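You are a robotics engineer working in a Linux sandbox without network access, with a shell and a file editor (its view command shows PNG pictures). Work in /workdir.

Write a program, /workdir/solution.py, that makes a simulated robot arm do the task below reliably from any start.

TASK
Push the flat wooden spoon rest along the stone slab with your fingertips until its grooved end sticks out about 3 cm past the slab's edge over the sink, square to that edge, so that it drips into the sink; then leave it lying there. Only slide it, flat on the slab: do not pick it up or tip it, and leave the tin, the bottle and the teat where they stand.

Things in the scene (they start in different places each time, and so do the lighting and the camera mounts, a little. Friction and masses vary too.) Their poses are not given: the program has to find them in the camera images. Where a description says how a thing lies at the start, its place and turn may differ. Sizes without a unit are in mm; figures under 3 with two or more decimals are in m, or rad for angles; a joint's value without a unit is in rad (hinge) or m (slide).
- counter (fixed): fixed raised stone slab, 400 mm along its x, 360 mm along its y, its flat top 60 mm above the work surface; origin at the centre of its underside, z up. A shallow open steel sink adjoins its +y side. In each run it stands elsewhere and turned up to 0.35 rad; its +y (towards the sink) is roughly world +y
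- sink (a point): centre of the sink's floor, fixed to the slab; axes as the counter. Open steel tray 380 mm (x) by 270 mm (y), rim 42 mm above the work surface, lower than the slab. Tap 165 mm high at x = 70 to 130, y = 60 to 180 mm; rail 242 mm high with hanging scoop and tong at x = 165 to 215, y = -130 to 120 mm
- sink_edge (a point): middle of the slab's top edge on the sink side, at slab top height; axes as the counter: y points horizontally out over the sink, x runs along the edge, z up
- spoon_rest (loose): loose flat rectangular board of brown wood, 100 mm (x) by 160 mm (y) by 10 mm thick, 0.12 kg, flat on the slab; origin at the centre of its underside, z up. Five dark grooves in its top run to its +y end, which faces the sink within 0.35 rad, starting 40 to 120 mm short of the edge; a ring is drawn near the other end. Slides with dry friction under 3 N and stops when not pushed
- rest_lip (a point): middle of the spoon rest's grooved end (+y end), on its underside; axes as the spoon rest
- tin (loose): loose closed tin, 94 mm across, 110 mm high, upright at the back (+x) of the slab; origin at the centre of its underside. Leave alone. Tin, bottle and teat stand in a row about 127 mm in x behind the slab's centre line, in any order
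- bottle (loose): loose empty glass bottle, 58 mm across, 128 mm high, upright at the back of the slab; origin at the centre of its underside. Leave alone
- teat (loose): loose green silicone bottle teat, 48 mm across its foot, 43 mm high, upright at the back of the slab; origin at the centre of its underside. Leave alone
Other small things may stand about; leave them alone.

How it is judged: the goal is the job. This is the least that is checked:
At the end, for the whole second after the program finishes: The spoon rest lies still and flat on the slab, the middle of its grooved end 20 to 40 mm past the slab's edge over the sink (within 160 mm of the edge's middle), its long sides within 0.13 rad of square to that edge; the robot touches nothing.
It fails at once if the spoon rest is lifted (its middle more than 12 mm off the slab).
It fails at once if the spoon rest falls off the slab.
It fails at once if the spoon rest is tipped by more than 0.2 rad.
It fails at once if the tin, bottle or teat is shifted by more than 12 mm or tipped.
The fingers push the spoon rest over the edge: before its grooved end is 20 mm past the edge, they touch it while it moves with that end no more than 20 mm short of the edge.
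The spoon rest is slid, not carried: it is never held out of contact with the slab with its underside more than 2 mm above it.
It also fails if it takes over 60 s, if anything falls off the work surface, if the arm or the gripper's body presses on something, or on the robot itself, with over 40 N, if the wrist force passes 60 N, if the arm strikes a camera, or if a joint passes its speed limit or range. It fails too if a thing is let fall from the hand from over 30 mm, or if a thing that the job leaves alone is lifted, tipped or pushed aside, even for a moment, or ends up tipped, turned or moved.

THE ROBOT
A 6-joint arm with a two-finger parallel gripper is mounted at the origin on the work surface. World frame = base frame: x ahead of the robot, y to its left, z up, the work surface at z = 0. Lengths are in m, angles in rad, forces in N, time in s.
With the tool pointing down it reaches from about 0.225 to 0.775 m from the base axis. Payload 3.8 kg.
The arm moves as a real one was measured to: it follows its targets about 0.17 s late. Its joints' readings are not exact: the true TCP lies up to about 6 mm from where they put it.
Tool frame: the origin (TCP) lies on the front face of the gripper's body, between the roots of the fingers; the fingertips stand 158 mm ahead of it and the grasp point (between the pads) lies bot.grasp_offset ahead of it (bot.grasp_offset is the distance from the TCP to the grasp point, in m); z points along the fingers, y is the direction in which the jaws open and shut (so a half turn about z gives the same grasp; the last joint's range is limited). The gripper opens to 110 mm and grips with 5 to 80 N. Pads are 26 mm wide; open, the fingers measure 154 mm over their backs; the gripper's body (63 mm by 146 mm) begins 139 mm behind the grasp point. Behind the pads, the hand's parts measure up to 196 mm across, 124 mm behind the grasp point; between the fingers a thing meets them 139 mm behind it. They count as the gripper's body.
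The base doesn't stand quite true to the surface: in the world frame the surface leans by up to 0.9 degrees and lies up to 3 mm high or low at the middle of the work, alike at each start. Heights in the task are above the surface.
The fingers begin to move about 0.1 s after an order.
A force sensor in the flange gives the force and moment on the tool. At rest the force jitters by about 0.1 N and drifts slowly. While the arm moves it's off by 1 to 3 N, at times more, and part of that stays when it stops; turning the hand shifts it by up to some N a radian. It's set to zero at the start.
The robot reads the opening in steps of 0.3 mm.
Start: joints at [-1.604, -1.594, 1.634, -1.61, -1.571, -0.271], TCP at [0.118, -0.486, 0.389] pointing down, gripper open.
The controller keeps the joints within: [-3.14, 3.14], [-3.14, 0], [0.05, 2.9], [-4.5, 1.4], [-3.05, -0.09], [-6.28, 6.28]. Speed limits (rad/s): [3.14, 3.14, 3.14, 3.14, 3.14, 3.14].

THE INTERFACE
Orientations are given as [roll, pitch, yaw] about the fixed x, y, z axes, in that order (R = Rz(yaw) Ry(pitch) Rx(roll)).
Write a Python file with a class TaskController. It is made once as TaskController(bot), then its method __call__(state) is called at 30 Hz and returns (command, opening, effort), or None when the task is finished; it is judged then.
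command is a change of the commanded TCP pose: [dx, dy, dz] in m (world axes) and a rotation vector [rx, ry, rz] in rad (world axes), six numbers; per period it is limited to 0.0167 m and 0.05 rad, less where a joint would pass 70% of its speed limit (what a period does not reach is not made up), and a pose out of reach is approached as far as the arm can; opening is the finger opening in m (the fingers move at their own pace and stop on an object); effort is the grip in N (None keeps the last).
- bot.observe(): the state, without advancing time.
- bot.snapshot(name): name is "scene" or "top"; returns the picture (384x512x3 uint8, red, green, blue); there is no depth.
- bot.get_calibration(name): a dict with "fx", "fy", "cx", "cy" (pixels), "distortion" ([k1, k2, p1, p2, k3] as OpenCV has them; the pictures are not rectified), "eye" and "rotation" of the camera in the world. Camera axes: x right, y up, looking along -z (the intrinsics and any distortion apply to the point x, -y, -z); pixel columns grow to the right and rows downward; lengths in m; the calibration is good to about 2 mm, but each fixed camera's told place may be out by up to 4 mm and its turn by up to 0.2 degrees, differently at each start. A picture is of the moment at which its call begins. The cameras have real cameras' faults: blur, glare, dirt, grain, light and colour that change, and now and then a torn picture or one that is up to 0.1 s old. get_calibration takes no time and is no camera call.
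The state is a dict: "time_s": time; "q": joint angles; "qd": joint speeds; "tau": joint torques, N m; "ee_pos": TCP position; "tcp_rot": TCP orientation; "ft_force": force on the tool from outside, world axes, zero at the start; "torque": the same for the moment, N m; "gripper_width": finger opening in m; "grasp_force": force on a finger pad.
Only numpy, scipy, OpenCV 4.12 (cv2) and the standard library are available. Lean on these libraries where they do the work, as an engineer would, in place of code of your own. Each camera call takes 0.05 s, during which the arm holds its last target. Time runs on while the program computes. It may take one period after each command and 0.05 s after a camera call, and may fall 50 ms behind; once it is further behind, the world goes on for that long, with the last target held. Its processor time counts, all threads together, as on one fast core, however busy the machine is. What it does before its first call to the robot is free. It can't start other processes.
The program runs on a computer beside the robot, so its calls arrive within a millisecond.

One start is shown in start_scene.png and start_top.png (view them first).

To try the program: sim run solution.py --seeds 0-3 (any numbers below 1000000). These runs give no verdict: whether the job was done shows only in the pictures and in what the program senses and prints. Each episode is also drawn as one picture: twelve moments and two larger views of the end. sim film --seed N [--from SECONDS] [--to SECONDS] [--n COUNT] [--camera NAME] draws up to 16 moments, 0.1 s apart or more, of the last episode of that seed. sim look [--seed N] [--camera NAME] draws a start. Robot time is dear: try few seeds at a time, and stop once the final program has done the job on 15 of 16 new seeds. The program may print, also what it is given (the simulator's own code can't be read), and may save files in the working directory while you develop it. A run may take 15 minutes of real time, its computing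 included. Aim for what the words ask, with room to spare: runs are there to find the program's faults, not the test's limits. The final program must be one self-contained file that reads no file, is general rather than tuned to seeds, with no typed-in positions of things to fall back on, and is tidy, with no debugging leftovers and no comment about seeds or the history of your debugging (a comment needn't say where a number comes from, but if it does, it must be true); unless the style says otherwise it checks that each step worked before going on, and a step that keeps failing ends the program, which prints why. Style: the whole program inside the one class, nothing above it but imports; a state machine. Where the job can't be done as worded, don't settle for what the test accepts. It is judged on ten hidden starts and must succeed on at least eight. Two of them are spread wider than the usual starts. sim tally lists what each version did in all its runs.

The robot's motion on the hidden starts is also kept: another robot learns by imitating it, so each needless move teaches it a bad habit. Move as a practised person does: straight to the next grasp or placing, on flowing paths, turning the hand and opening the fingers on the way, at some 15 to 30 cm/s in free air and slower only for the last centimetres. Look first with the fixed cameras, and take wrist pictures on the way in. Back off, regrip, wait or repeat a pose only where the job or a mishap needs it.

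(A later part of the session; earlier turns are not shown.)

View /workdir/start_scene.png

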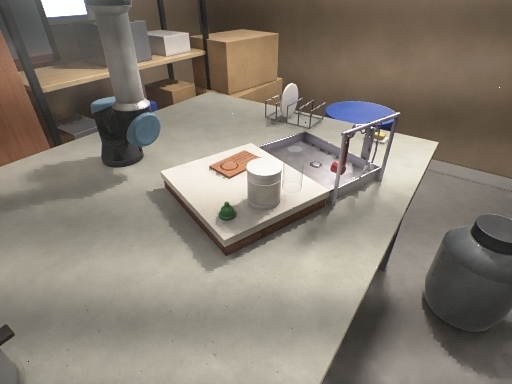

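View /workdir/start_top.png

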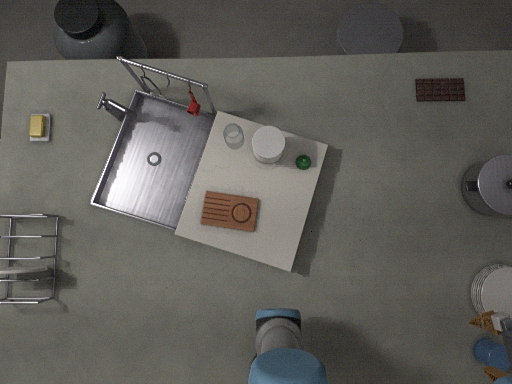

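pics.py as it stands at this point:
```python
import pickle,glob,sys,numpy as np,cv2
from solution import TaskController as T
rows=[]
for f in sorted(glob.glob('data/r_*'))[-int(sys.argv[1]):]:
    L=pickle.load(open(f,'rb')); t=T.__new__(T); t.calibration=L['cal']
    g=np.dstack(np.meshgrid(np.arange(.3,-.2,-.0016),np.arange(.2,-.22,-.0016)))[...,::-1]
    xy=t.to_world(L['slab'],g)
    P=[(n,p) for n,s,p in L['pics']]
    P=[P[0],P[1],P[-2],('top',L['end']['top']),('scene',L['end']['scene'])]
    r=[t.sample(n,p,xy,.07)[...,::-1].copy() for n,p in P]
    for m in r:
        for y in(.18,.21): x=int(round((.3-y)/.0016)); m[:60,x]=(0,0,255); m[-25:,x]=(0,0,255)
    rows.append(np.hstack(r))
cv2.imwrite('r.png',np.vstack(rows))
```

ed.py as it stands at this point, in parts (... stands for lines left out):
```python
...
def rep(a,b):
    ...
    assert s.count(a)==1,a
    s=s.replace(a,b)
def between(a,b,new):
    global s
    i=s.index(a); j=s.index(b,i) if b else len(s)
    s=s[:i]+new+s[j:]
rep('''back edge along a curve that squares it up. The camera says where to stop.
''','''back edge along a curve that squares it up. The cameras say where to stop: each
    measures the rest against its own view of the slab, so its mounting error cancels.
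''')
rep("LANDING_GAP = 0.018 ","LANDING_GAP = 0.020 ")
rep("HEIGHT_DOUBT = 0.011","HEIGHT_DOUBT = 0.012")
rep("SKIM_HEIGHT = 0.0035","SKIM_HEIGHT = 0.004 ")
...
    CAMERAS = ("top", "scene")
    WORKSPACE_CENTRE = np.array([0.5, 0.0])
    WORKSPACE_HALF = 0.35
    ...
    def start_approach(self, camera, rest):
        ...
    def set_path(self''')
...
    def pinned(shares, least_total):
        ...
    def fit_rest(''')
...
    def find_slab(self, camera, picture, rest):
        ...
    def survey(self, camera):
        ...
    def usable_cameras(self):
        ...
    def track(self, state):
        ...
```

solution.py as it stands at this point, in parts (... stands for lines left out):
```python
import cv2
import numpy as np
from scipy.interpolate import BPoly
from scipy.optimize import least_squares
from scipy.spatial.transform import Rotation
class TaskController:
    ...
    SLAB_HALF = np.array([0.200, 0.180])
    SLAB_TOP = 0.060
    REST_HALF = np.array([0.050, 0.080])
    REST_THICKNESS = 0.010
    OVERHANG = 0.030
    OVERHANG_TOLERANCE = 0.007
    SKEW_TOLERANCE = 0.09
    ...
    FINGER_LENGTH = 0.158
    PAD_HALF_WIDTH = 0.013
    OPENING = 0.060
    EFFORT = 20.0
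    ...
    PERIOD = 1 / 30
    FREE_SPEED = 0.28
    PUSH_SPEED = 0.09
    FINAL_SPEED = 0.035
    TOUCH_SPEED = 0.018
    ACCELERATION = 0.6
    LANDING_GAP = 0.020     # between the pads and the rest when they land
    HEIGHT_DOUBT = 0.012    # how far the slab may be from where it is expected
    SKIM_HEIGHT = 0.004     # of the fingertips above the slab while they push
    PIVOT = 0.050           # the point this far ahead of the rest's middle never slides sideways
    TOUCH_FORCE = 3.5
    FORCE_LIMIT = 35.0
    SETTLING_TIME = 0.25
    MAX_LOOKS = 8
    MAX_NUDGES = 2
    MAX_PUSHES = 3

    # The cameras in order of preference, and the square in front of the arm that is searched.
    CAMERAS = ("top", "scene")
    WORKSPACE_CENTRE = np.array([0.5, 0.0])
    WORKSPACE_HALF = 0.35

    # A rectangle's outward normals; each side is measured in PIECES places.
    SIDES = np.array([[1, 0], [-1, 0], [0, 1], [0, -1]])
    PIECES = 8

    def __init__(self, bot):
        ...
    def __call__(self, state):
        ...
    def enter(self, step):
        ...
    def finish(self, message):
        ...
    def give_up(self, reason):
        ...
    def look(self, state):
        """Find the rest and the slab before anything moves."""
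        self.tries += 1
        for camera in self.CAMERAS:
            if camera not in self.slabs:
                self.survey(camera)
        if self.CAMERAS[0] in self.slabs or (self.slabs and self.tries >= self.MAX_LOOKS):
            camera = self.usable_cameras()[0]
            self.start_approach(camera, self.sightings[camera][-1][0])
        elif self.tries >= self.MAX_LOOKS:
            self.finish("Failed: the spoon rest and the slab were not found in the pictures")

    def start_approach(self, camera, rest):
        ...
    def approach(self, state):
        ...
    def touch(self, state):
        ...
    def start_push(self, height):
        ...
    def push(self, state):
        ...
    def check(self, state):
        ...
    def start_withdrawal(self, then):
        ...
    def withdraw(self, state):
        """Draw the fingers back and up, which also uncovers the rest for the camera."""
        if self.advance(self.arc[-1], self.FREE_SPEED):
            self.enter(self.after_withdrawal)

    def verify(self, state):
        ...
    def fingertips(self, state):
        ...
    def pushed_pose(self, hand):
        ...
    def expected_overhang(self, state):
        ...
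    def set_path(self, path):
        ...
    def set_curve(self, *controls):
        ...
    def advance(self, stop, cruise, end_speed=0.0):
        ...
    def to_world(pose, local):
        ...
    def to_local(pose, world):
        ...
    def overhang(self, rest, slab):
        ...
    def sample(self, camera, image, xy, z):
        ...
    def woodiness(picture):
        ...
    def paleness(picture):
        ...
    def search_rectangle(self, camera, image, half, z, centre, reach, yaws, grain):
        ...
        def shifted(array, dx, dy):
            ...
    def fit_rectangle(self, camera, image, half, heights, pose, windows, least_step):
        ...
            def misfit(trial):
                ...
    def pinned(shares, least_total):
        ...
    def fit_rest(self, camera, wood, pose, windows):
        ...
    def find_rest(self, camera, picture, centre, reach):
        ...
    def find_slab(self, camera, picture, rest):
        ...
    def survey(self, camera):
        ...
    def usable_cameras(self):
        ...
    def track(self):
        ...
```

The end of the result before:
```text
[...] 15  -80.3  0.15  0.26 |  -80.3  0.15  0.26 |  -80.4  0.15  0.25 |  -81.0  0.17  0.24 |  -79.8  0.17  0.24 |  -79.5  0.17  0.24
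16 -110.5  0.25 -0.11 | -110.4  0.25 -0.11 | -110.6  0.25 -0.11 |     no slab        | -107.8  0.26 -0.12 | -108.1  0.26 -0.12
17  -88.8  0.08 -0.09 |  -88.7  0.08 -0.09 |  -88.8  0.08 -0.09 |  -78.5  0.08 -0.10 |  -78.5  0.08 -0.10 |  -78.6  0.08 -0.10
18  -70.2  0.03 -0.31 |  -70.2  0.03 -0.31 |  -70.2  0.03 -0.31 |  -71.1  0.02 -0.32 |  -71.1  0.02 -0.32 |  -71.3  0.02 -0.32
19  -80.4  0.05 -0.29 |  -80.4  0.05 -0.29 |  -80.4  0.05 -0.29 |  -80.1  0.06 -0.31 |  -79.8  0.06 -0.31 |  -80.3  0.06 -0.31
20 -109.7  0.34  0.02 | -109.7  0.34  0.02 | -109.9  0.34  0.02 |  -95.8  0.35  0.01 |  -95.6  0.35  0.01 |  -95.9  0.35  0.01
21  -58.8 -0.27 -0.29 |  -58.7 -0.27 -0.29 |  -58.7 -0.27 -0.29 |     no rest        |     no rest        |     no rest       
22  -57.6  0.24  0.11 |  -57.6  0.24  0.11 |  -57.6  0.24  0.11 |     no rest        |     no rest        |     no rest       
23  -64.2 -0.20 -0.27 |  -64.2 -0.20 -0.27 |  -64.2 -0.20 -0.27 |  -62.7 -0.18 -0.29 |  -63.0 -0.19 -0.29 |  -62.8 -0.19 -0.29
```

```bash
cd /workdir; cat > ed3.py <<'E'
exec(open('ed.py').read().split("rep('''back edge")[0])
rep('''            camera = self.usable_cameras()[0]
            self.start_approach(camera, self.sightings[camera][-1][0])
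''','''            best = self.usable_cameras()[0]
            overhangs = {camera: self.overhang(*self.sightings[camera][-1]) for camera in self.slabs}
            self.slabs = {camera: slab for camera, slab in self.slabs.items()
                          if abs(overhangs[camera] - overhangs[best]) < self.CAMERA_AGREEMENT}
            self.start_approach(best, self.sightings[best][-1][0])
''')
rep('''    WORKSPACE_CENTRE =''','''    CAMERA_AGREEMENT = 0.004    # a second camera is dropped if it differs from the first by more
    WORKSPACE_CENTRE =''')
rep("MAX_LOOKS = 8","MAX_LOOKS = 12")
open('solution.py','w').write(s)
E
python3 ed3.py
cat > t1.txt <<'E'
_B2=TaskController
class TaskController(_B2):
    # blind the top camera once the arm moves; make the in-motion estimate 9 mm too optimistic
    def track(s):
        r=super().track(); print(s.step.__name__,r)
        return r+.009 if r is not None and s.step==s.push and s.nudges==0 else r
    def start_approach(s,c,r):
        super().start_approach(c,r); print(list(s.slabs))
        f=s.bot.snapshot
        s.bot.snapshot=lambda n: f(n)*0+255 if n=='top' else f(n)
E
cat > t2.txt <<'E'
_B2=TaskController
class TaskController(_B2):
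    # first leave the rest 30 mm short and 0.43 rad askew, then let the program recover
    def start_push(s,h):
        if s.pushes==1:
            s.OVERHANG=-.03; s.slab=s.slab.copy(); k=s.slab[2]; s.slab[2]+=.43*np.sign(s.rest[2]-k)
            o=s.overhang; true=s.slabs['top']; s.overhang=lambda r,sl:o(r,true if sl is s.slab else sl)
            s.track=lambda:None
        super().start_push(h)
    def verify(s,st):
        for k in('OVERHANG','overhang','track'): s.__dict__.pop(k,None)
        super().verify(st)
E
cat solution.py wrap.txt t1.txt > dbg1.py;cat solution.py wrap.txt t2.txt > dbg2.py
sim run dbg1.py --seeds 9| grep -v drawn; sim run dbg2.py --seeds 10| grep -v drawn;sim run dbg2.py --seeds 12| grep -v drawn; python3 pics.py 3
```

View /workdir/r.png

```text
seed 9: ran (8.55 s)
  peaks (forces smoothed over 0.04 s; joint_speed as a share of its limit): {'wrist_N': 12.31, 'joint_speed': 0.2}
  printed:
    ['top', 'scene']
    push None
    push None
    push None
    push None
    push 0.00446867044559171
    check None
    Done: overhang 30.8 mm, -0.002 rad from square
    start oh -63 skew 0.29 corr [13.5] land [554.9 -31.1  68.4 193.1]
1 run
seed 10: ran (12.1 s)
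  peaks (forces smoothed over 0.04 s; joint_speed as a share of its limit): {'wrist_N': 16.31, 'joint_speed': 0.25}
  printed:
    Done: overhang 30.0 mm, 0.001 rad from square
    start oh -26 skew 0.43 corr [5.1 4.8 4.6 4.3 4.1] land [ 434.    18.8   68.9 -246.2]
1 run
seed 12: ran (12.23 s)
  peaks (forces smoothed over 0.04 s; joint_speed as a share of its limit): {'wrist_N': 18.39, 'joint_speed': 0.39}
  printed:
    Done: overhang 30.3 mm, -0.005 rad from square
    start oh -28 skew -0.43 corr [2.8 3.8 1.2 4.4 4.3] land [ 476.9  143.9   68.3 -225.3]
1 run
```

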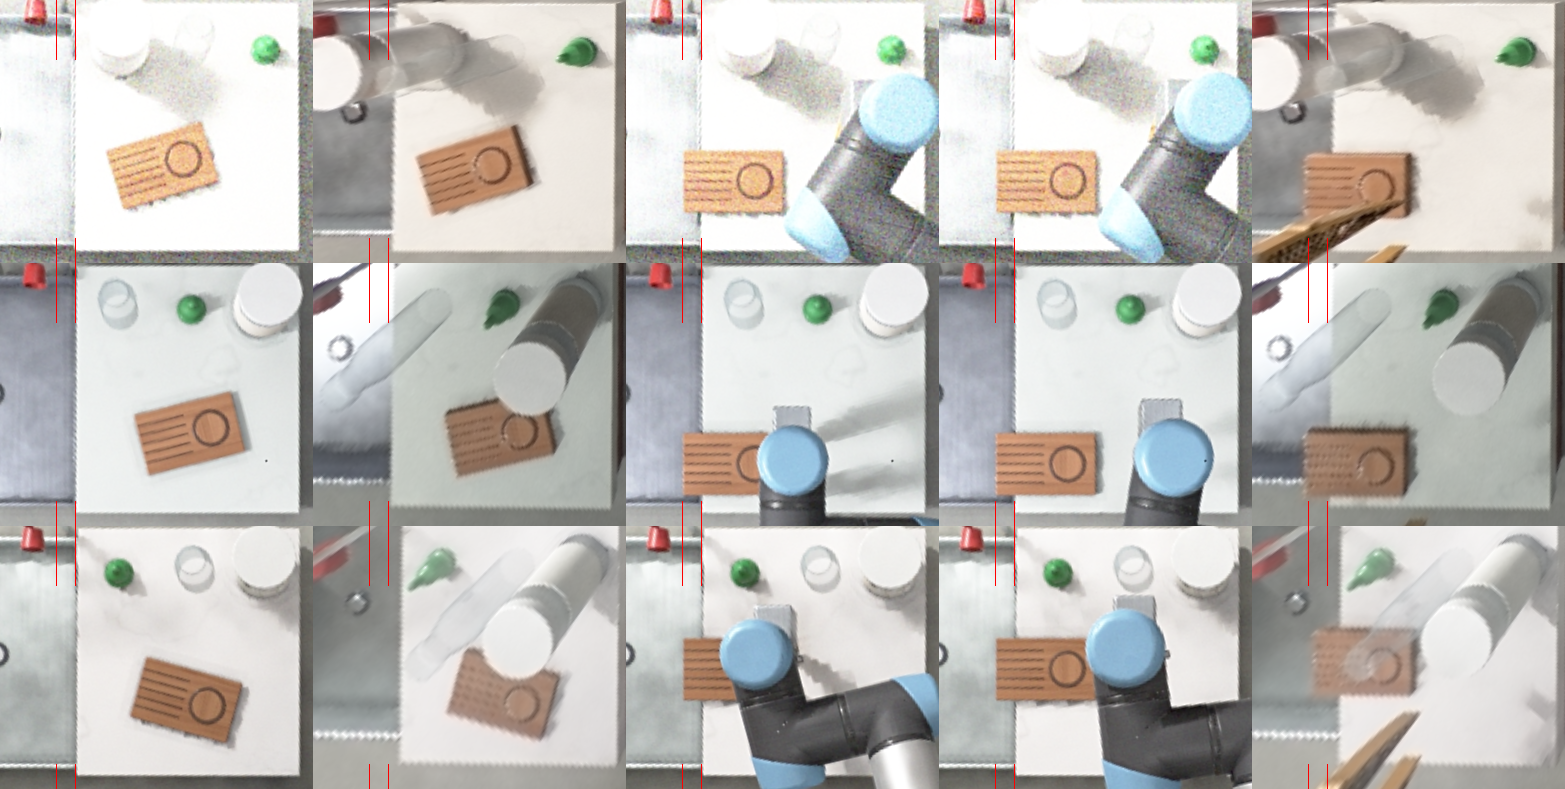

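```bash
cd /workdir; sed -i 's/which also uncovers the rest for the camera/which also clears the view of the rest/' solution.py; head -6 t1.txt > t3.txt; cat solution.py wrap.txt t3.txt > dbg3.py; sim run dbg3.py --seeds 5 | grep -v drawn; cat solution.py; awk 'length>115' solution.py
```

```text
seed 5: ran (8.93 s)
  peaks (forces smoothed over 0.04 s; joint_speed as a share of its limit): {'wrist_N': 17.5, 'joint_speed': 0.37}
  printed:
    push -0.0014666331276778077
    push 0.0013915964674827974
    push 0.001661952078534673
    push 0.0016268850360494358
    check 0.0016064565254477192
    push 0.0015250203956016506
    check 0.0014931373958477767
    Done: overhang 29.9 mm, 0.001 rad from square
    start oh -93 skew -0.32 corr [1.6 1.5] land [ 473.   152.1   68.9 -151.7]
1 run
import cv2
import numpy as np
from scipy.interpolate import BPoly
from scipy.optimize import least_squares
from scipy.spatial.transform import Rotation


class TaskController:
    """Slides the spoon rest over the slab's sink edge with two spread fingertips.

    States: look -> approach -> touch -> push -> check -> withdraw -> verify.
    The fingertips land behind the rest, feel for the slab, and push the rest's
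    back edge along a curve that squares it up. The cameras say where to stop: each
    measures the rest against its own view of the slab, so its mounting error cancels.
    """

    # The scene, in m.
    SLAB_HALF = np.array([0.200, 0.180])
    SLAB_TOP = 0.060
    REST_HALF = np.array([0.050, 0.080])
    REST_THICKNESS = 0.010
    OVERHANG = 0.030
    OVERHANG_TOLERANCE = 0.007
    SKEW_TOLERANCE = 0.09

    # The hand, in m and N.
    FINGER_LENGTH = 0.158
    PAD_HALF_WIDTH = 0.013
    OPENING = 0.060
    EFFORT = 20.0

    # The motion, in m, s and N.
    PERIOD = 1 / 30
    FREE_SPEED = 0.28
    PUSH_SPEED = 0.09
    FINAL_SPEED = 0.035
    TOUCH_SPEED = 0.018
    ACCELERATION = 0.6
    LANDING_GAP = 0.020     # between the pads and the rest when they land
    HEIGHT_DOUBT = 0.012    # how far the slab may be from where it is expected
    SKIM_HEIGHT = 0.004     # of the fingertips above the slab while they push
    PIVOT = 0.050           # the point this far ahead of the rest's middle never slides sideways
    TOUCH_FORCE = 3.5
    FORCE_LIMIT = 35.0
    SETTLING_TIME = 0.25
    MAX_LOOKS = 12
    MAX_NUDGES = 2
    MAX_PUSHES = 3

    # The cameras in order of preference, and the square in front of the arm that is searched.
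    CAMERAS = ("top", "scene")
    CAMERA_AGREEMENT = 0.004    # a second camera is dropped if it differs from the first by more
    WORKSPACE_CENTRE = np.array([0.5, 0.0])
    WORKSPACE_HALF = 0.35

    # A rectangle's outward normals; each side is measured in PIECES places.
    SIDES = np.array([[1, 0], [-1, 0], [0, 1], [0, -1]])
    PIECES = 8

    def __init__(self, bot):
        cv2.setNumThreads(1)
        self.bot = bot
        self.calibration = {name: bot.get_calibration(name) for name in self.CAMERAS}
        state = bot.observe()
        self.target = self.fingertips(state)
        self.target_turn = Rotation.from_euler("xyz", state["tcp_rot"])
        self.time = state["time_s"]
        self.sightings = {name: [] for name in self.CAMERAS}
        self.slabs = {}
        self.pushes = 0
        self.enter(self.look)

    def __call__(self, state):
        self.dt = np.clip(state["time_s"] - self.time, self.PERIOD, 3 * self.PERIOD)
        self.time = state["time_s"]
        advancing = self.step in (self.approach, self.touch, self.push)
        if advancing and np.linalg.norm(state["ft_force"]) > self.FORCE_LIMIT:
            self.give_up("the hand ran into something")
        previous = self.target
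        self.step(state)
        if self.step is None:
            return None
        turn = Rotation.from_euler("xyz", [np.pi, 0.0, self.target[3] + np.pi / 2])
        command = np.r_[self.target[:3] - previous[:3], (turn * self.target_turn.inv()).as_rotvec()]
        self.target_turn = turn
        return command, self.OPENING, self.EFFORT

    # ------------------------------------------------------------------ states

    def enter(self, step):
        self.step = step
        self.entered = self.time
        self.tries = 0

    def finish(self, message):
        print(message)
        self.step = None

    def give_up(self, reason):
        """Lift the hand clear, then end."""
        print("Failed:", reason)
        self.start_withdrawal(then=None)

    def look(self, state):
        """Find the rest and the slab before anything moves."""
        self.tries += 1
        for camera in self.CAMERAS:
            if camera not in self.slabs:
                self.survey(camera)
        if self.CAMERAS[0] in self.slabs or (self.slabs and self.tries >= self.MAX_LOOKS):
            best = self.usable_cameras()[0]
            overhangs = {camera: self.overhang(*self.sightings[camera][-1]) for camera in self.slabs}
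            self.slabs = {camera: slab for camera, slab in self.slabs.items()
                          if abs(overhangs[camera] - overhangs[best]) < self.CAMERA_AGREEMENT}
            self.start_approach(best, self.sightings[best][-1][0])
        elif self.tries >= self.MAX_LOOKS:
            self.finish("Failed: the spoon rest and the slab were not found in the pictures")

    def start_approach(self, camera, rest):
        self.rest, self.slab = rest, self.slabs[camera]
        behind = self.REST_HALF[1] + self.PAD_HALF_WIDTH + self.LANDING_GAP
        hover = np.r_[self.to_world(self.rest, [0.0, -behind]),
                      self.SLAB_TOP + self.HEIGHT_DOUBT, self.rest[2]]
        level = self.target + [0.4, 0.4, 0, 0.4] * (hover - self.target)
        above = hover + [0, 0, min(0.13, self.target[2] - hover[2]), 0]
        self.set_curve(self.target, level, above, hover)
        self.pushes += 1
        self.lift_forces = []
        self.enter(self.approach)

    def approach(self, state):
        """Sweep down to just above the slab behind the rest."""
        self.lift_forces.append(state["ft_force"][2])
        if self.advance(self.arc[-1], self.FREE_SPEED, self.TOUCH_SPEED):
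            self.enter(self.touch)

    def touch(self, state):
        """Sink until the fingertips feel the slab, which gives its true height."""
        self.lift_forces.append(state["ft_force"][2])
        tips = self.fingertips(state)
        felt = self.lift_forces[-1] - np.median(self.lift_forces[-8:]) > self.TOUCH_FORCE
        if felt and tips[2] < self.SLAB_TOP + 1.2 * self.HEIGHT_DOUBT:
            self.start_push(tips[2] + self.SKIM_HEIGHT)
        elif tips[2] < self.SLAB_TOP - 1.2 * self.HEIGHT_DOUBT:
            self.give_up("the fingertips did not find the slab")
        else:
            self.target = self.target - [0, 0, self.TOUCH_SPEED * self.dt, 0]

    def start_push(self, height):
        """Lay out a path that first turns the rest square and then runs straight on."""
        step = 0.001
        to_go = self.OVERHANG - self.overhang(self.rest, self.slab)
        skew = self.rest[2] - self.slab[2]
        turning = max(0.75 * to_go, 0.01)
        travel = np.arange(-self.LANDING_GAP, max(to_go, turning) + 0.04, step)
        share = np.clip(travel / turning, 0, 1)
        yaw = self.rest[2] - skew * (share - 0.4 * np.sin(2 * np.pi * share) / (2 * np.pi))
        heading = np.c_[-np.sin(yaw), np.cos(yaw)]
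        pivot = self.to_world(self.rest, [0.0, self.PIVOT - self.LANDING_GAP - step]) + step * heading.cumsum(0)
        tips = pivot - (self.PIVOT + self.REST_HALF[1] + self.PAD_HALF_WIDTH) * heading
        self.set_path(np.c_[tips, np.full_like(yaw, height), yaw])
        self.path_overhang = np.array([self.overhang(self.pushed_pose(p), self.slab) for p in self.path])
        self.target = self.path[0]
        self.corrections = []
        self.nudges = 0
        self.next_picture = self.time
        self.enter(self.push)

    def push(self, state):
        """Follow the path, moving its end by what the cameras see of the grooved end."""
        expected = self.expected_overhang(state)
        in_contact = expected > self.overhang(self.rest, self.slab) + 0.012
        if in_contact and -0.03 < expected < self.OVERHANG - 0.01 and self.time >= self.next_picture:
            self.next_picture = self.time + 0.2
            surplus = self.track()
            if surplus is not None:
                self.corrections.append(surplus)
        correction = np.median(self.corrections[-3:]) if self.corrections else 0.0
        stop = np.interp(self.OVERHANG - correction, self.path_overhang, self.arc)
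        cruise = np.interp(stop - self.travelled, [0.01, 0.04], [self.FINAL_SPEED, self.PUSH_SPEED])
        if self.advance(stop, cruise):
            self.enter(self.check)

    def check(self, state):
        """Once the arm has caught up, push on if the rest is still short."""
        if self.time - self.entered < self.SETTLING_TIME:
            return
        surplus = self.track()
        shortfall = 0.0 if surplus is None else self.OVERHANG - self.expected_overhang(state) - surplus
        if shortfall > 0.6 * self.OVERHANG_TOLERANCE and self.nudges < self.MAX_NUDGES:
            self.nudges += 1
            self.corrections = [surplus]
            self.speed = 0.0
            self.enter(self.push)
        else:
            self.start_withdrawal(then=self.verify)

    def start_withdrawal(self, then):
        back = np.array([np.sin(self.target[3]), -np.cos(self.target[3]), 0, 0])
        up = np.array([0, 0, 1, 0])
        self.set_curve(self.target, self.target + 0.015 * back + 0.005 * up,
                       self.target + 0.04 * back + 0.04 * up, self.target + 0.07 * back + 0.08 * up)
        self.after_withdrawal = then
        self.enter(self.withdraw)

    def withdraw(self, state):
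        """Draw the fingers back and up, which also clears the view of the rest."""
        if self.advance(self.arc[-1], self.FREE_SPEED):
            self.enter(self.after_withdrawal)

    def verify(self, state):
        """Measure the result, and push again if that can mend it."""
        cameras = self.usable_cameras()
        camera = cameras[self.tries // 2 % len(cameras)]
        self.tries += 1
        slab = self.slabs[camera]
        rest = self.find_rest(camera, self.bot.snapshot(camera), slab[:2], self.SLAB_HALF.max())
        if rest is None:
            if self.tries >= self.MAX_LOOKS:
                self.finish("Unconfirmed: the spoon rest was pushed but cannot be made out now")
            return
        overhang, skew = self.overhang(rest, slab), rest[2] - slab[2]
        result = f"overhang {1000 * overhang:.1f} mm, {skew:.3f} rad from square"
        if abs(overhang - self.OVERHANG) < self.OVERHANG_TOLERANCE and abs(skew) < self.SKEW_TOLERANCE:
            self.finish("Done: " + result)
        elif overhang < self.OVERHANG and self.pushes < self.MAX_PUSHES:
            self.start_approach(camera, rest)
        else:
            self.finish("Failed: " + result)

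    # ------------------------------------------------------------------ motion
    # A hand pose is [x, y, z, yaw] of the point between the fingertips, with the
    # hand pointing down and its jaws along x at zero yaw.

    def fingertips(self, state):
        turn = Rotation.from_euler("xyz", state["tcp_rot"])
        return np.r_[state["ee_pos"] + turn.apply([0, 0, self.FINGER_LENGTH]), state["tcp_rot"][2] - np.pi / 2]

    def pushed_pose(self, hand):
        """The pose of a rest that lies against both fingertips."""
        ahead = self.to_world(hand[[0, 1, 3]], [0.0, self.PAD_HALF_WIDTH + self.REST_HALF[1]])
        return np.r_[ahead, hand[3]]

    def expected_overhang(self, state):
        return self.overhang(self.pushed_pose(self.fingertips(state)), self.slab)

    def set_path(self, path):
        self.path = path
        self.arc = np.r_[0, np.linalg.norm(np.diff(path[:, :3], axis=0), axis=1).cumsum()]
        self.travelled = self.speed = 0.0

    def set_curve(self, *controls):
        self.set_path(BPoly(np.array(controls)[:, None], [0, 1])(np.linspace(0, 1, 100)))

    def advance(self, stop, cruise, end_speed=0.0):
        """Move the target along the path towards arc length stop; True once it is there."""
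        left = max(stop - self.travelled, 0.0)
        braking = np.sqrt(end_speed ** 2 + self.ACCELERATION * left)
        self.speed = min(cruise, braking, self.speed + self.ACCELERATION * self.dt)
        step = min(self.speed * self.dt, left, 0.015)
        self.travelled += step
        self.target = np.array([np.interp(self.travelled, self.arc, column) for column in self.path.T])
        return step >= left

    # ---------------------------------------------------------------- geometry
    # A planar pose is [x, y, yaw].

    @staticmethod
    def to_world(pose, local):
        c, s = np.cos(pose[2]), np.sin(pose[2])
        return np.asarray(local) @ np.array([[c, s], [-s, c]]) + pose[:2]

    @staticmethod
    def to_local(pose, world):
        c, s = np.cos(pose[2]), np.sin(pose[2])
        return (np.asarray(world) - pose[:2]) @ np.array([[c, -s], [s, c]])

    def overhang(self, rest, slab):
        """How far the middle of the grooved end lies past the sink edge."""
        lip = self.to_world(rest, [0.0, self.REST_HALF[1]])
        return self.to_local(slab, lip)[1] - self.SLAB_HALF[1]

    # ------------------------------------------------------------------ vision

    def sample(self, camera, image, xy, z):
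        """The image's values at a 2-D array of world points at height z."""
        cal = self.calibration[camera]
        turn = Rotation.from_euler("xyz", cal["rotation"]).as_matrix() * [1, -1, -1]
        points = (np.dstack([xy, np.full(xy.shape[:2], z)]) - cal["eye"]) @ turn
        u, v = points[..., 0] / points[..., 2], points[..., 1] / points[..., 2]
        k1, k2, p1, p2, k3 = cal["distortion"]
        r2 = u * u + v * v
        radial = 1 + r2 * (k1 + r2 * (k2 + r2 * k3))
        col = cal["cx"] + cal["fx"] * (u * radial + 2 * p1 * u * v + p2 * (r2 + 2 * u * u))
        row = cal["cy"] + cal["fy"] * (v * radial + 2 * p2 * u * v + p1 * (r2 + 2 * v * v))
        return cv2.remap(image, col.astype(np.float32), row.astype(np.float32),
                         cv2.INTER_LINEAR, borderMode=cv2.BORDER_REPLICATE)

    @staticmethod
    def woodiness(picture):
        """High on brown wood; low on stone, steel, shadows and pure red or yellow."""
        red, green, blue = cv2.split(picture.astype(np.float32))
        return np.minimum(red - blue, 3 * np.minimum(red - green, green - blue + 8))

    @staticmethod
    def paleness(picture):
        return 100 * np.log(cv2.cvtColor(picture, cv2.COLOR_RGB2GRAY).astype(np.float32) + 20)

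    def search_rectangle(self, camera, image, half, z, centre, reach, yaws, grain):
        """Coarse pose of the rectangle whose outline best steps down from inside to outside."""
        cell = 0.005
        nx, ny = np.round(half / cell).astype(int)
        span = round(reach / cell)
        n = round(1.2 * (span + max(nx, ny)))
        ticks = np.arange(-n, n + 1) * cell
        plan = self.sample(camera, image, np.dstack(np.meshgrid(ticks, ticks)) + centre, z)
        plan = cv2.GaussianBlur(plan, (0, 0), 0.7)

        def shifted(array, dx, dy):
            return array[n + dy - span:n + dy + span + 1, n + dx - span:n + dx + span + 1]

        best_score, best_pose = -np.inf, None
        for yaw in yaws:
            turned = cv2.warpAffine(plan, cv2.getRotationMatrix2D((n, n), np.degrees(yaw), 1),
                                    plan.shape, borderMode=cv2.BORDER_REPLICATE)
            gx, gy = (cv2.Sobel(turned, -1, *order, scale=0.25) for order in ((1, 0), (0, 1)))
            gx = cv2.blur(gx / (np.abs(gx) + grain), (1, 2 * ny + 1))
            gy = cv2.blur(gy / (np.abs(gy) + grain), (2 * nx + 1, 1))
            score = shifted(gx, -nx, 0) - shifted(gx, nx, 0) + shifted(gy, 0, -ny) - shifted(gy, 0, ny)
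            _, peak, _, at = cv2.minMaxLoc(score)
            if peak > best_score:
                xy = self.to_world(np.r_[centre, yaw], (np.array(at) - span) * cell)
                best_score, best_pose = peak, np.r_[xy, yaw]
        return best_pose

    def fit_rectangle(self, camera, image, half, heights, pose, windows, least_step):
        """Refine a rectangle's pose on its edges, searching each of the windows in turn.

        heights and the returned shares of edge found are for the sides +x, -x, +y, -y.
        The width may give a little, as the lean of the surface stretches it in a slanting view.
        """
        for window in windows:
            across = np.arange(-window - 0.004, window + 0.0045, 0.001)
            points, sides, steps = [], [], []
            for side, normal in enumerate(self.SIDES):
                tangent = normal[::-1]
                length = abs(tangent @ half) - 0.006
                along = np.linspace(-length, length, 8 * self.PIECES)
                edge = normal * half + along[:, None] * tangent
                strip = edge[:, None] + across[:, None] * normal
                values = self.sample(camera, image, self.to_world(pose, strip), heights[side])
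                profiles = values.reshape(self.PIECES, 8, -1).mean(1)
                drops = cv2.GaussianBlur(profiles[:, :-6] - profiles[:, 6:], (5, 1), 1.0)
                for drop, middle in zip(drops, edge.reshape(self.PIECES, 8, 2).mean(1)):
                    i = drop.argmax()
                    if 0 < i < len(drop) - 1 and drop[i] > least_step:
                        before, peak, after = drop[i - 1:i + 2]
                        offset = across[i + 3] + 0.0005 * (after - before) / (2 * peak - before - after)
                        points.append(self.to_world(pose, middle + offset * normal))
                        sides.append(side)
            if len(points) < self.PIECES:
                return pose, np.zeros(4)
            normals, guess = self.SIDES[sides], np.r_[pose, 0.0]

            def misfit(trial):
                return (self.to_local(trial, points) * normals).sum(1) - np.abs(normals) @ (half + [trial[3], 0])

            fit = least_squares(lambda trial: np.r_[misfit(trial), (trial - guess) * [0.03, 0.03, 0.002, 0.3]],
                                guess, loss="soft_l1", f_scale=0.001, x_scale=[1, 1, 10, 1], max_nfev=12).x
            pose = fit[:3]
        agreeing = np.array(sides)[np.abs(misfit(fit)) < 0.003]
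        return pose, np.bincount(agreeing, minlength=4) / self.PIECES

    @staticmethod
    def pinned(shares, least_total):
        """Whether enough of a rectangle's outline was found to fix it in both directions."""
        return min(shares[:2].max(), shares[2:].max()) >= 0.6 and shares.sum() >= least_total

    def fit_rest(self, camera, wood, pose, windows):
        # Where the camera sees a side face, the colour changes about half way down it.
        eye = self.to_local(pose, self.calibration[camera]["eye"][:2])
        facing = self.SIDES @ eye > np.abs(self.SIDES) @ self.REST_HALF
        heights = self.SLAB_TOP + self.REST_THICKNESS * np.where(facing, 0.5, 1.0)
        return self.fit_rectangle(camera, wood, self.REST_HALF, heights, pose, windows, 8.0)

    def find_rest(self, camera, picture, centre, reach):
        wood = self.woodiness(picture)
        pose = self.search_rectangle(camera, wood, self.REST_HALF, self.SLAB_TOP + self.REST_THICKNESS,
                                     centre, reach, np.arange(-1.1, 1.15, 0.1), 15.0)
        pose, shares = self.fit_rest(camera, wood, pose, (0.010, 0.006))
        return pose if self.pinned(shares, 2.0) else None

    def find_slab(self, camera, picture, rest):
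        pale = self.paleness(picture)
        yaws = rest[2] + np.arange(-0.66, 0.67, 0.03)
        pose = self.search_rectangle(camera, pale, self.SLAB_HALF, self.SLAB_TOP, rest[:2], 0.15, yaws, 6.0)
        pose, shares = self.fit_rectangle(camera, pale, self.SLAB_HALF, [self.SLAB_TOP] * 4, pose,
                                          (0.012, 0.009, 0.007), 2.5)
        return pose if self.pinned(shares, 2.4) else None

    def survey(self, camera):
        """Take a picture of the rest and the slab; trust the camera once two pictures agree."""
        picture = self.bot.snapshot(camera)
        rest = self.find_rest(camera, picture, self.WORKSPACE_CENTRE, self.WORKSPACE_HALF)
        slab = None if rest is None else self.find_slab(camera, picture, rest)
        if slab is None:
            return
        poses = np.array([rest, slab])
        for earlier in self.sightings[camera]:
            if np.all(np.abs(poses - earlier) < [0.003, 0.003, 0.03]):
                self.slabs[camera] = (slab + earlier[1]) / 2
        self.sightings[camera].append(poses)

    def usable_cameras(self):
        return [camera for camera in self.CAMERAS if camera in self.slabs]

    def track(self):
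        """How much further the rest sticks out than the hand's pose implies, or None if unseen."""
        for camera in self.usable_cameras():
            slab = self.slabs[camera]
            expected = self.pushed_pose(self.fingertips(self.bot.observe()))
            wood = self.woodiness(self.bot.snapshot(camera))
            pose, shares = self.fit_rest(camera, wood, expected + slab - self.slab, (0.016, 0.005))
            if shares[2] >= 0.6 and shares[:2].sum() >= 0.6:
                return self.overhang(pose, slab) - self.overhang(expected, self.slab)
        return None
```

```bash
cd /workdir; sed -i 's/points, sides, steps = \[\], \[\], \[\]/points, sides = [], []/' solution.py; sim run solution.py --seeds 100-115 | tee final.log | grep -v 'printed'; ls pics
```

```text
seed 100: ran (8.4 s)
  peaks (forces smoothed over 0.04 s; joint_speed as a share of its limit): {'wrist_N': 15.91, 'joint_speed': 0.27}
    Done: overhang 29.4 mm, -0.000 rad from square
seed 101: ran (7.97 s)
  peaks (forces smoothed over 0.04 s; joint_speed as a share of its limit): {'wrist_N': 15.69, 'joint_speed': 0.26}
    Done: overhang 30.4 mm, 0.004 rad from square
seed 102: ran (7.9 s)
  peaks (forces smoothed over 0.04 s; joint_speed as a share of its limit): {'wrist_N': 10.93, 'joint_speed': 0.27}
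    Done: overhang 30.1 mm, 0.005 rad from square
seed 103: ran (7.8 s)
  peaks (forces smoothed over 0.04 s; joint_speed as a share of its limit): {'wrist_N': 10.55, 'joint_speed': 0.19}
    Done: overhang 30.0 mm, 0.001 rad from square
seed 104: ran (8.03 s)
  peaks (forces smoothed over 0.04 s; joint_speed as a share of its limit): {'wrist_N': 15.47, 'joint_speed': 0.36}
    Done: overhang 29.7 mm, 0.003 rad from square
seed 105: ran (8.03 s)
  peaks (forces smoothed over 0.04 s; joint_speed as a share of its limit): {'wrist_N': 12.56, 'joint_speed': 0.24}
    Done: overhang 29.7 mm, 0.002 rad from square
seed 106: ran (7.43 s)
  peaks (forces smoothed over 0.04 s; joint_speed as a share of its limit): {'wrist_N': 12.04, 'joint_speed': 0.3}
    Done: overhang 29.9 mm, 0.003 rad from square
seed 107: ran (8.57 s)
  peaks (forces smoothed over 0.04 s; joint_speed as a share of its limit): {'wrist_N': 9.72, 'joint_speed': 0.18}
    Done: overhang 30.0 mm, 0.002 rad from square
seed 108: ran (8.47 s)
  peaks (forces smoothed over 0.04 s; joint_speed as a share of its limit): {'wrist_N': 14.27, 'joint_speed': 0.23}
    Done: overhang 29.6 mm, -0.001 rad from square
seed 109: ran (8.43 s)
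  peaks (forces smoothed over 0.04 s; joint_speed as a share of its limit): {'wrist_N': 14.02, 'joint_speed': 0.29}
    Done: overhang 30.3 mm, 0.005 rad from square
seed 110: ran (8.07 s)
  peaks (forces smoothed over 0.04 s; joint_speed as a share of its limit): {'wrist_N': 14.11, 'joint_speed': 0.23}
    Done: overhang 30.2 mm, 0.003 rad from square
seed 111: ran (8.53 s)
  peaks (forces smoothed over 0.04 s; joint_speed as a share of its limit): {'wrist_N': 13.3, 'joint_speed': 0.21}
    Done: overhang 30.4 mm, -0.001 rad from square
seed 112: ran (7.93 s)
  peaks (forces smoothed over 0.04 s; joint_speed as a share of its limit): {'wrist_N': 11.86, 'joint_speed': 0.36}
    Done: overhang 30.5 mm, 0.002 rad from square
seed 113: ran (7.47 s)
  peaks (forces smoothed over 0.04 s; joint_speed as a share of its limit): {'wrist_N': 12.62, 'joint_speed': 0.26}
    Done: overhang 29.8 mm, 0.002 rad from square
seed 114: ran (7.47 s)
  peaks (forces smoothed over 0.04 s; joint_speed as a share of its limit): {'wrist_N': 12.53, 'joint_speed': 0.2}
    Done: overhang 29.9 mm, 0.002 rad from square
seed 115: ran (8.17 s)
  peaks (forces smoothed over 0.04 s; joint_speed as a share of its limit): {'wrist_N': 17.82, 'joint_speed': 0.24}
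    Done: overhang 30.8 mm, -0.004 rad from square
seed 100 drawn, picture: /workdir/pics/film_51_100.png
seed 101 drawn, picture: /workdir/pics/film_51_101.png
seed 102 drawn, picture: /workdir/pics/film_51_102.png
seed 103 drawn, picture: /workdir/pics/film_51_103.png
seed 104 drawn, picture: /workdir/pics/film_51_104.png
seed 105 drawn, picture: /workdir/pics/film_51_105.png
seed 106 drawn, picture: /workdir/pics/film_51_106.png
seed 107 drawn, picture: /workdir/pics/film_51_107.png
seed 108 drawn, picture: /workdir/pics/film_51_108.png
seed 109 drawn, picture: /workdir/pics/film_51_109.png
seed 110 drawn, picture: /workdir/pics/film_51_110.png
seed 111 drawn, picture: /workdir/pics/film_51_111.png
seed 112 drawn, picture: /workdir/pics/film_51_112.png
seed 113 drawn, picture: /workdir/pics/film_51_113.png
seed 114 drawn, picture: /workdir/pics/film_51_114.png
seed 115 drawn, picture: /workdir/pics/film_51_115.png
16 run
film_25_3.png
film_31_10.png
film_31_11.png
film_31_12.png
film_31_13.png
film_31_8.png
film_31_9.png
film_32_9.png
film_33_10.png
film_34_12.png
film_35_5.png
film_51_100.png
film_51_101.png
film_51_102.png
film_51_103.png
film_51_104.png
film_51_105.png
film_51_106.png
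film_51_107.png
film_51_108.png
film_51_109.png
film_51_110.png
film_51_111.png
film_51_112.png
film_51_113.png
film_51_114.png
film_51_115.png
```

```bash
cd /workdir; python3 -c "
import cv2,numpy as np
I=[cv2.imread(f'pics/film_51_{s}.png') for s in range(100,116)]
c=[np.hstack([m[740:1040,80:440],cv2.resize(m[0:225,0:300][40:190,80:260],(240,200)).repeat(1,0)[np.linspace(0,199,300).astype(int)][:,:0]]) for m in I]
c=[cv2.resize(x,None,fx=1.35,fy=1.35) for x in c]
cv2.imwrite('r.png',np.vstack([np.hstack(c[i:i+4]) for i in range(0,16,4)]))"; sim film --seed 107 --from 2.8 --to 6.6 --n 16; sim tally
```

View /workdir/r.png

```text
picture: /workdir/pics/part_0_107.png
version 1, grab.py: 2 runs, on seeds 0-1; peak wrist force 0 N, highest fall 0 mm, largest shift of a thing to be left alone 0 mm
version 2, grab.py: 22 runs, on seeds 2-23; peak wrist force 0 N, highest fall 0 mm, largest shift of a thing to be left alone 0 mm
version 3, dbg.py: 7 runs, on seeds 3,8-13; peak wrist force 18 N, highest fall 0 mm, largest shift of a thing to be left alone 0 mm
version 4, dbg1.py: 1 runs, on seeds 9; peak wrist force 12 N, highest fall 0 mm, largest shift of a thing to be left alone 0 mm
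version 5, dbg2.py: 2 runs, on seeds 10,12; peak wrist force 18 N, highest fall 0 mm, largest shift of a thing to be left alone 0 mm
version 6, dbg3.py: 1 runs, on seeds 5; peak wrist force 18 N, highest fall 0 mm, largest shift of a thing to be left alone 0 mm
version 7, solution.py as it stands: 16 runs, on seeds 100-115; peak wrist force 18 N, highest fall 0 mm, largest shift of a thing to be left alone 0 mm
```

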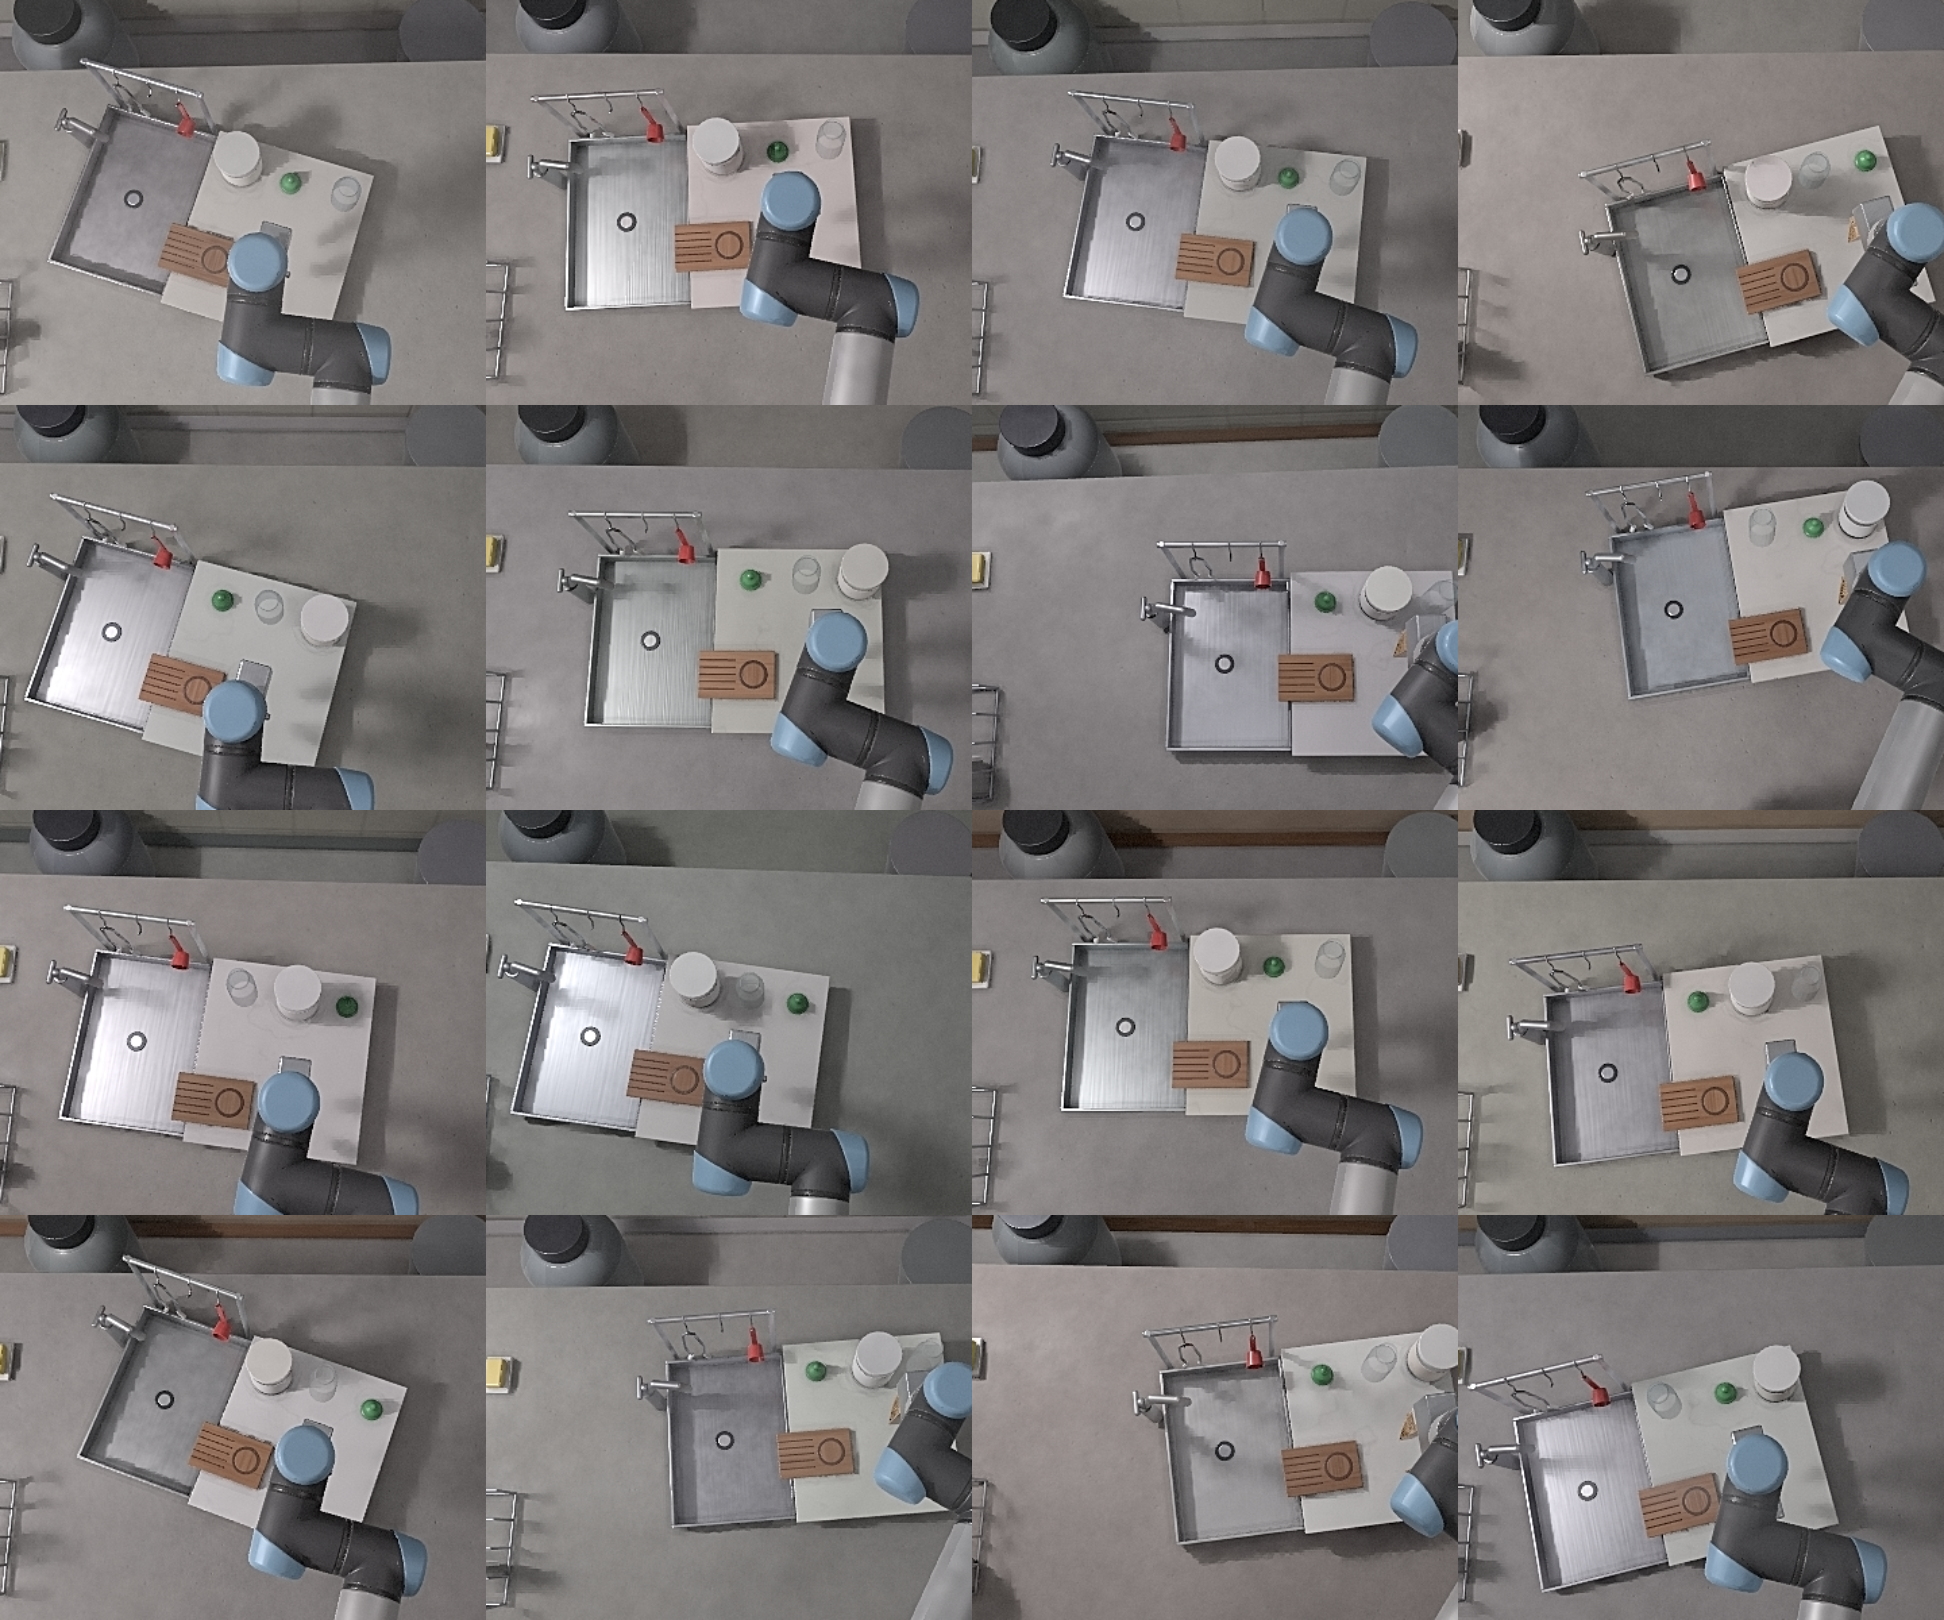

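View /workdir/pics/part_0_107.png

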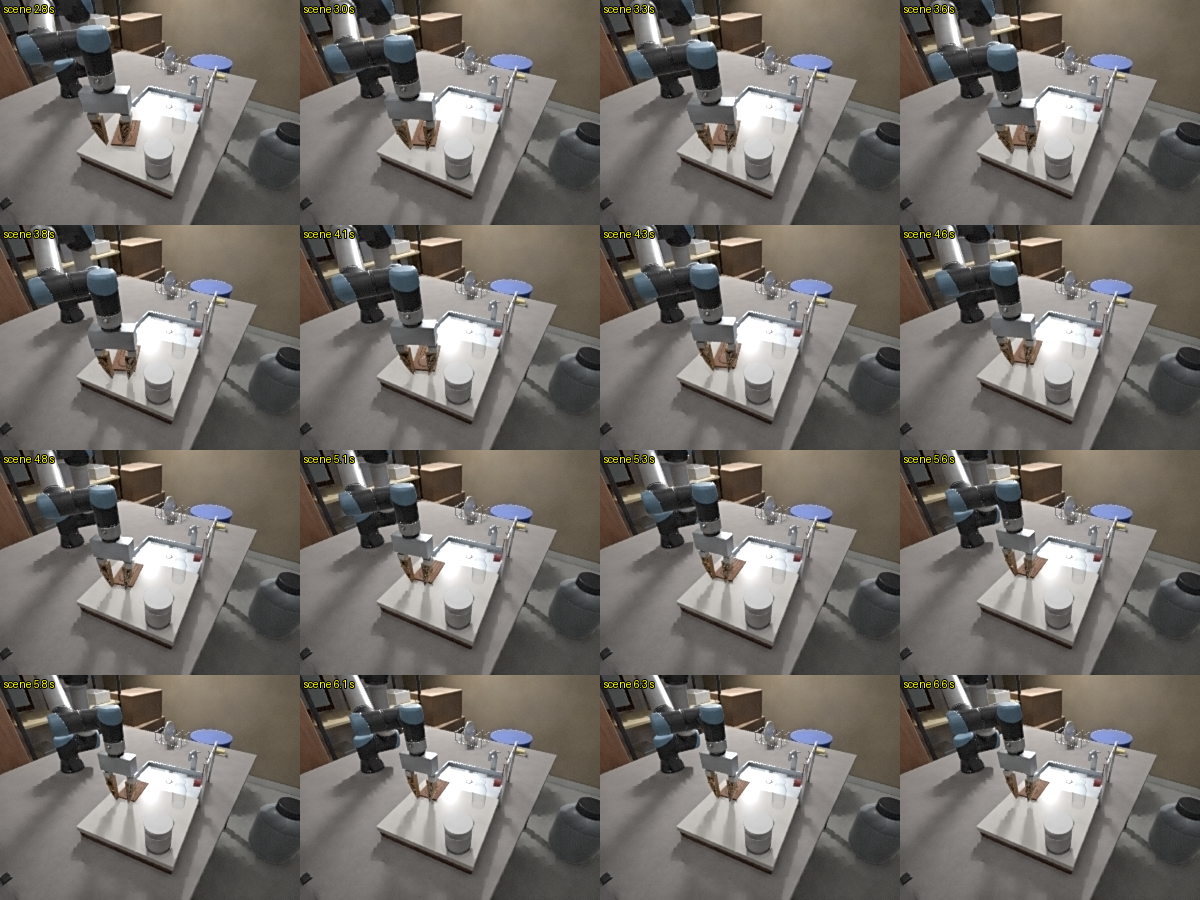

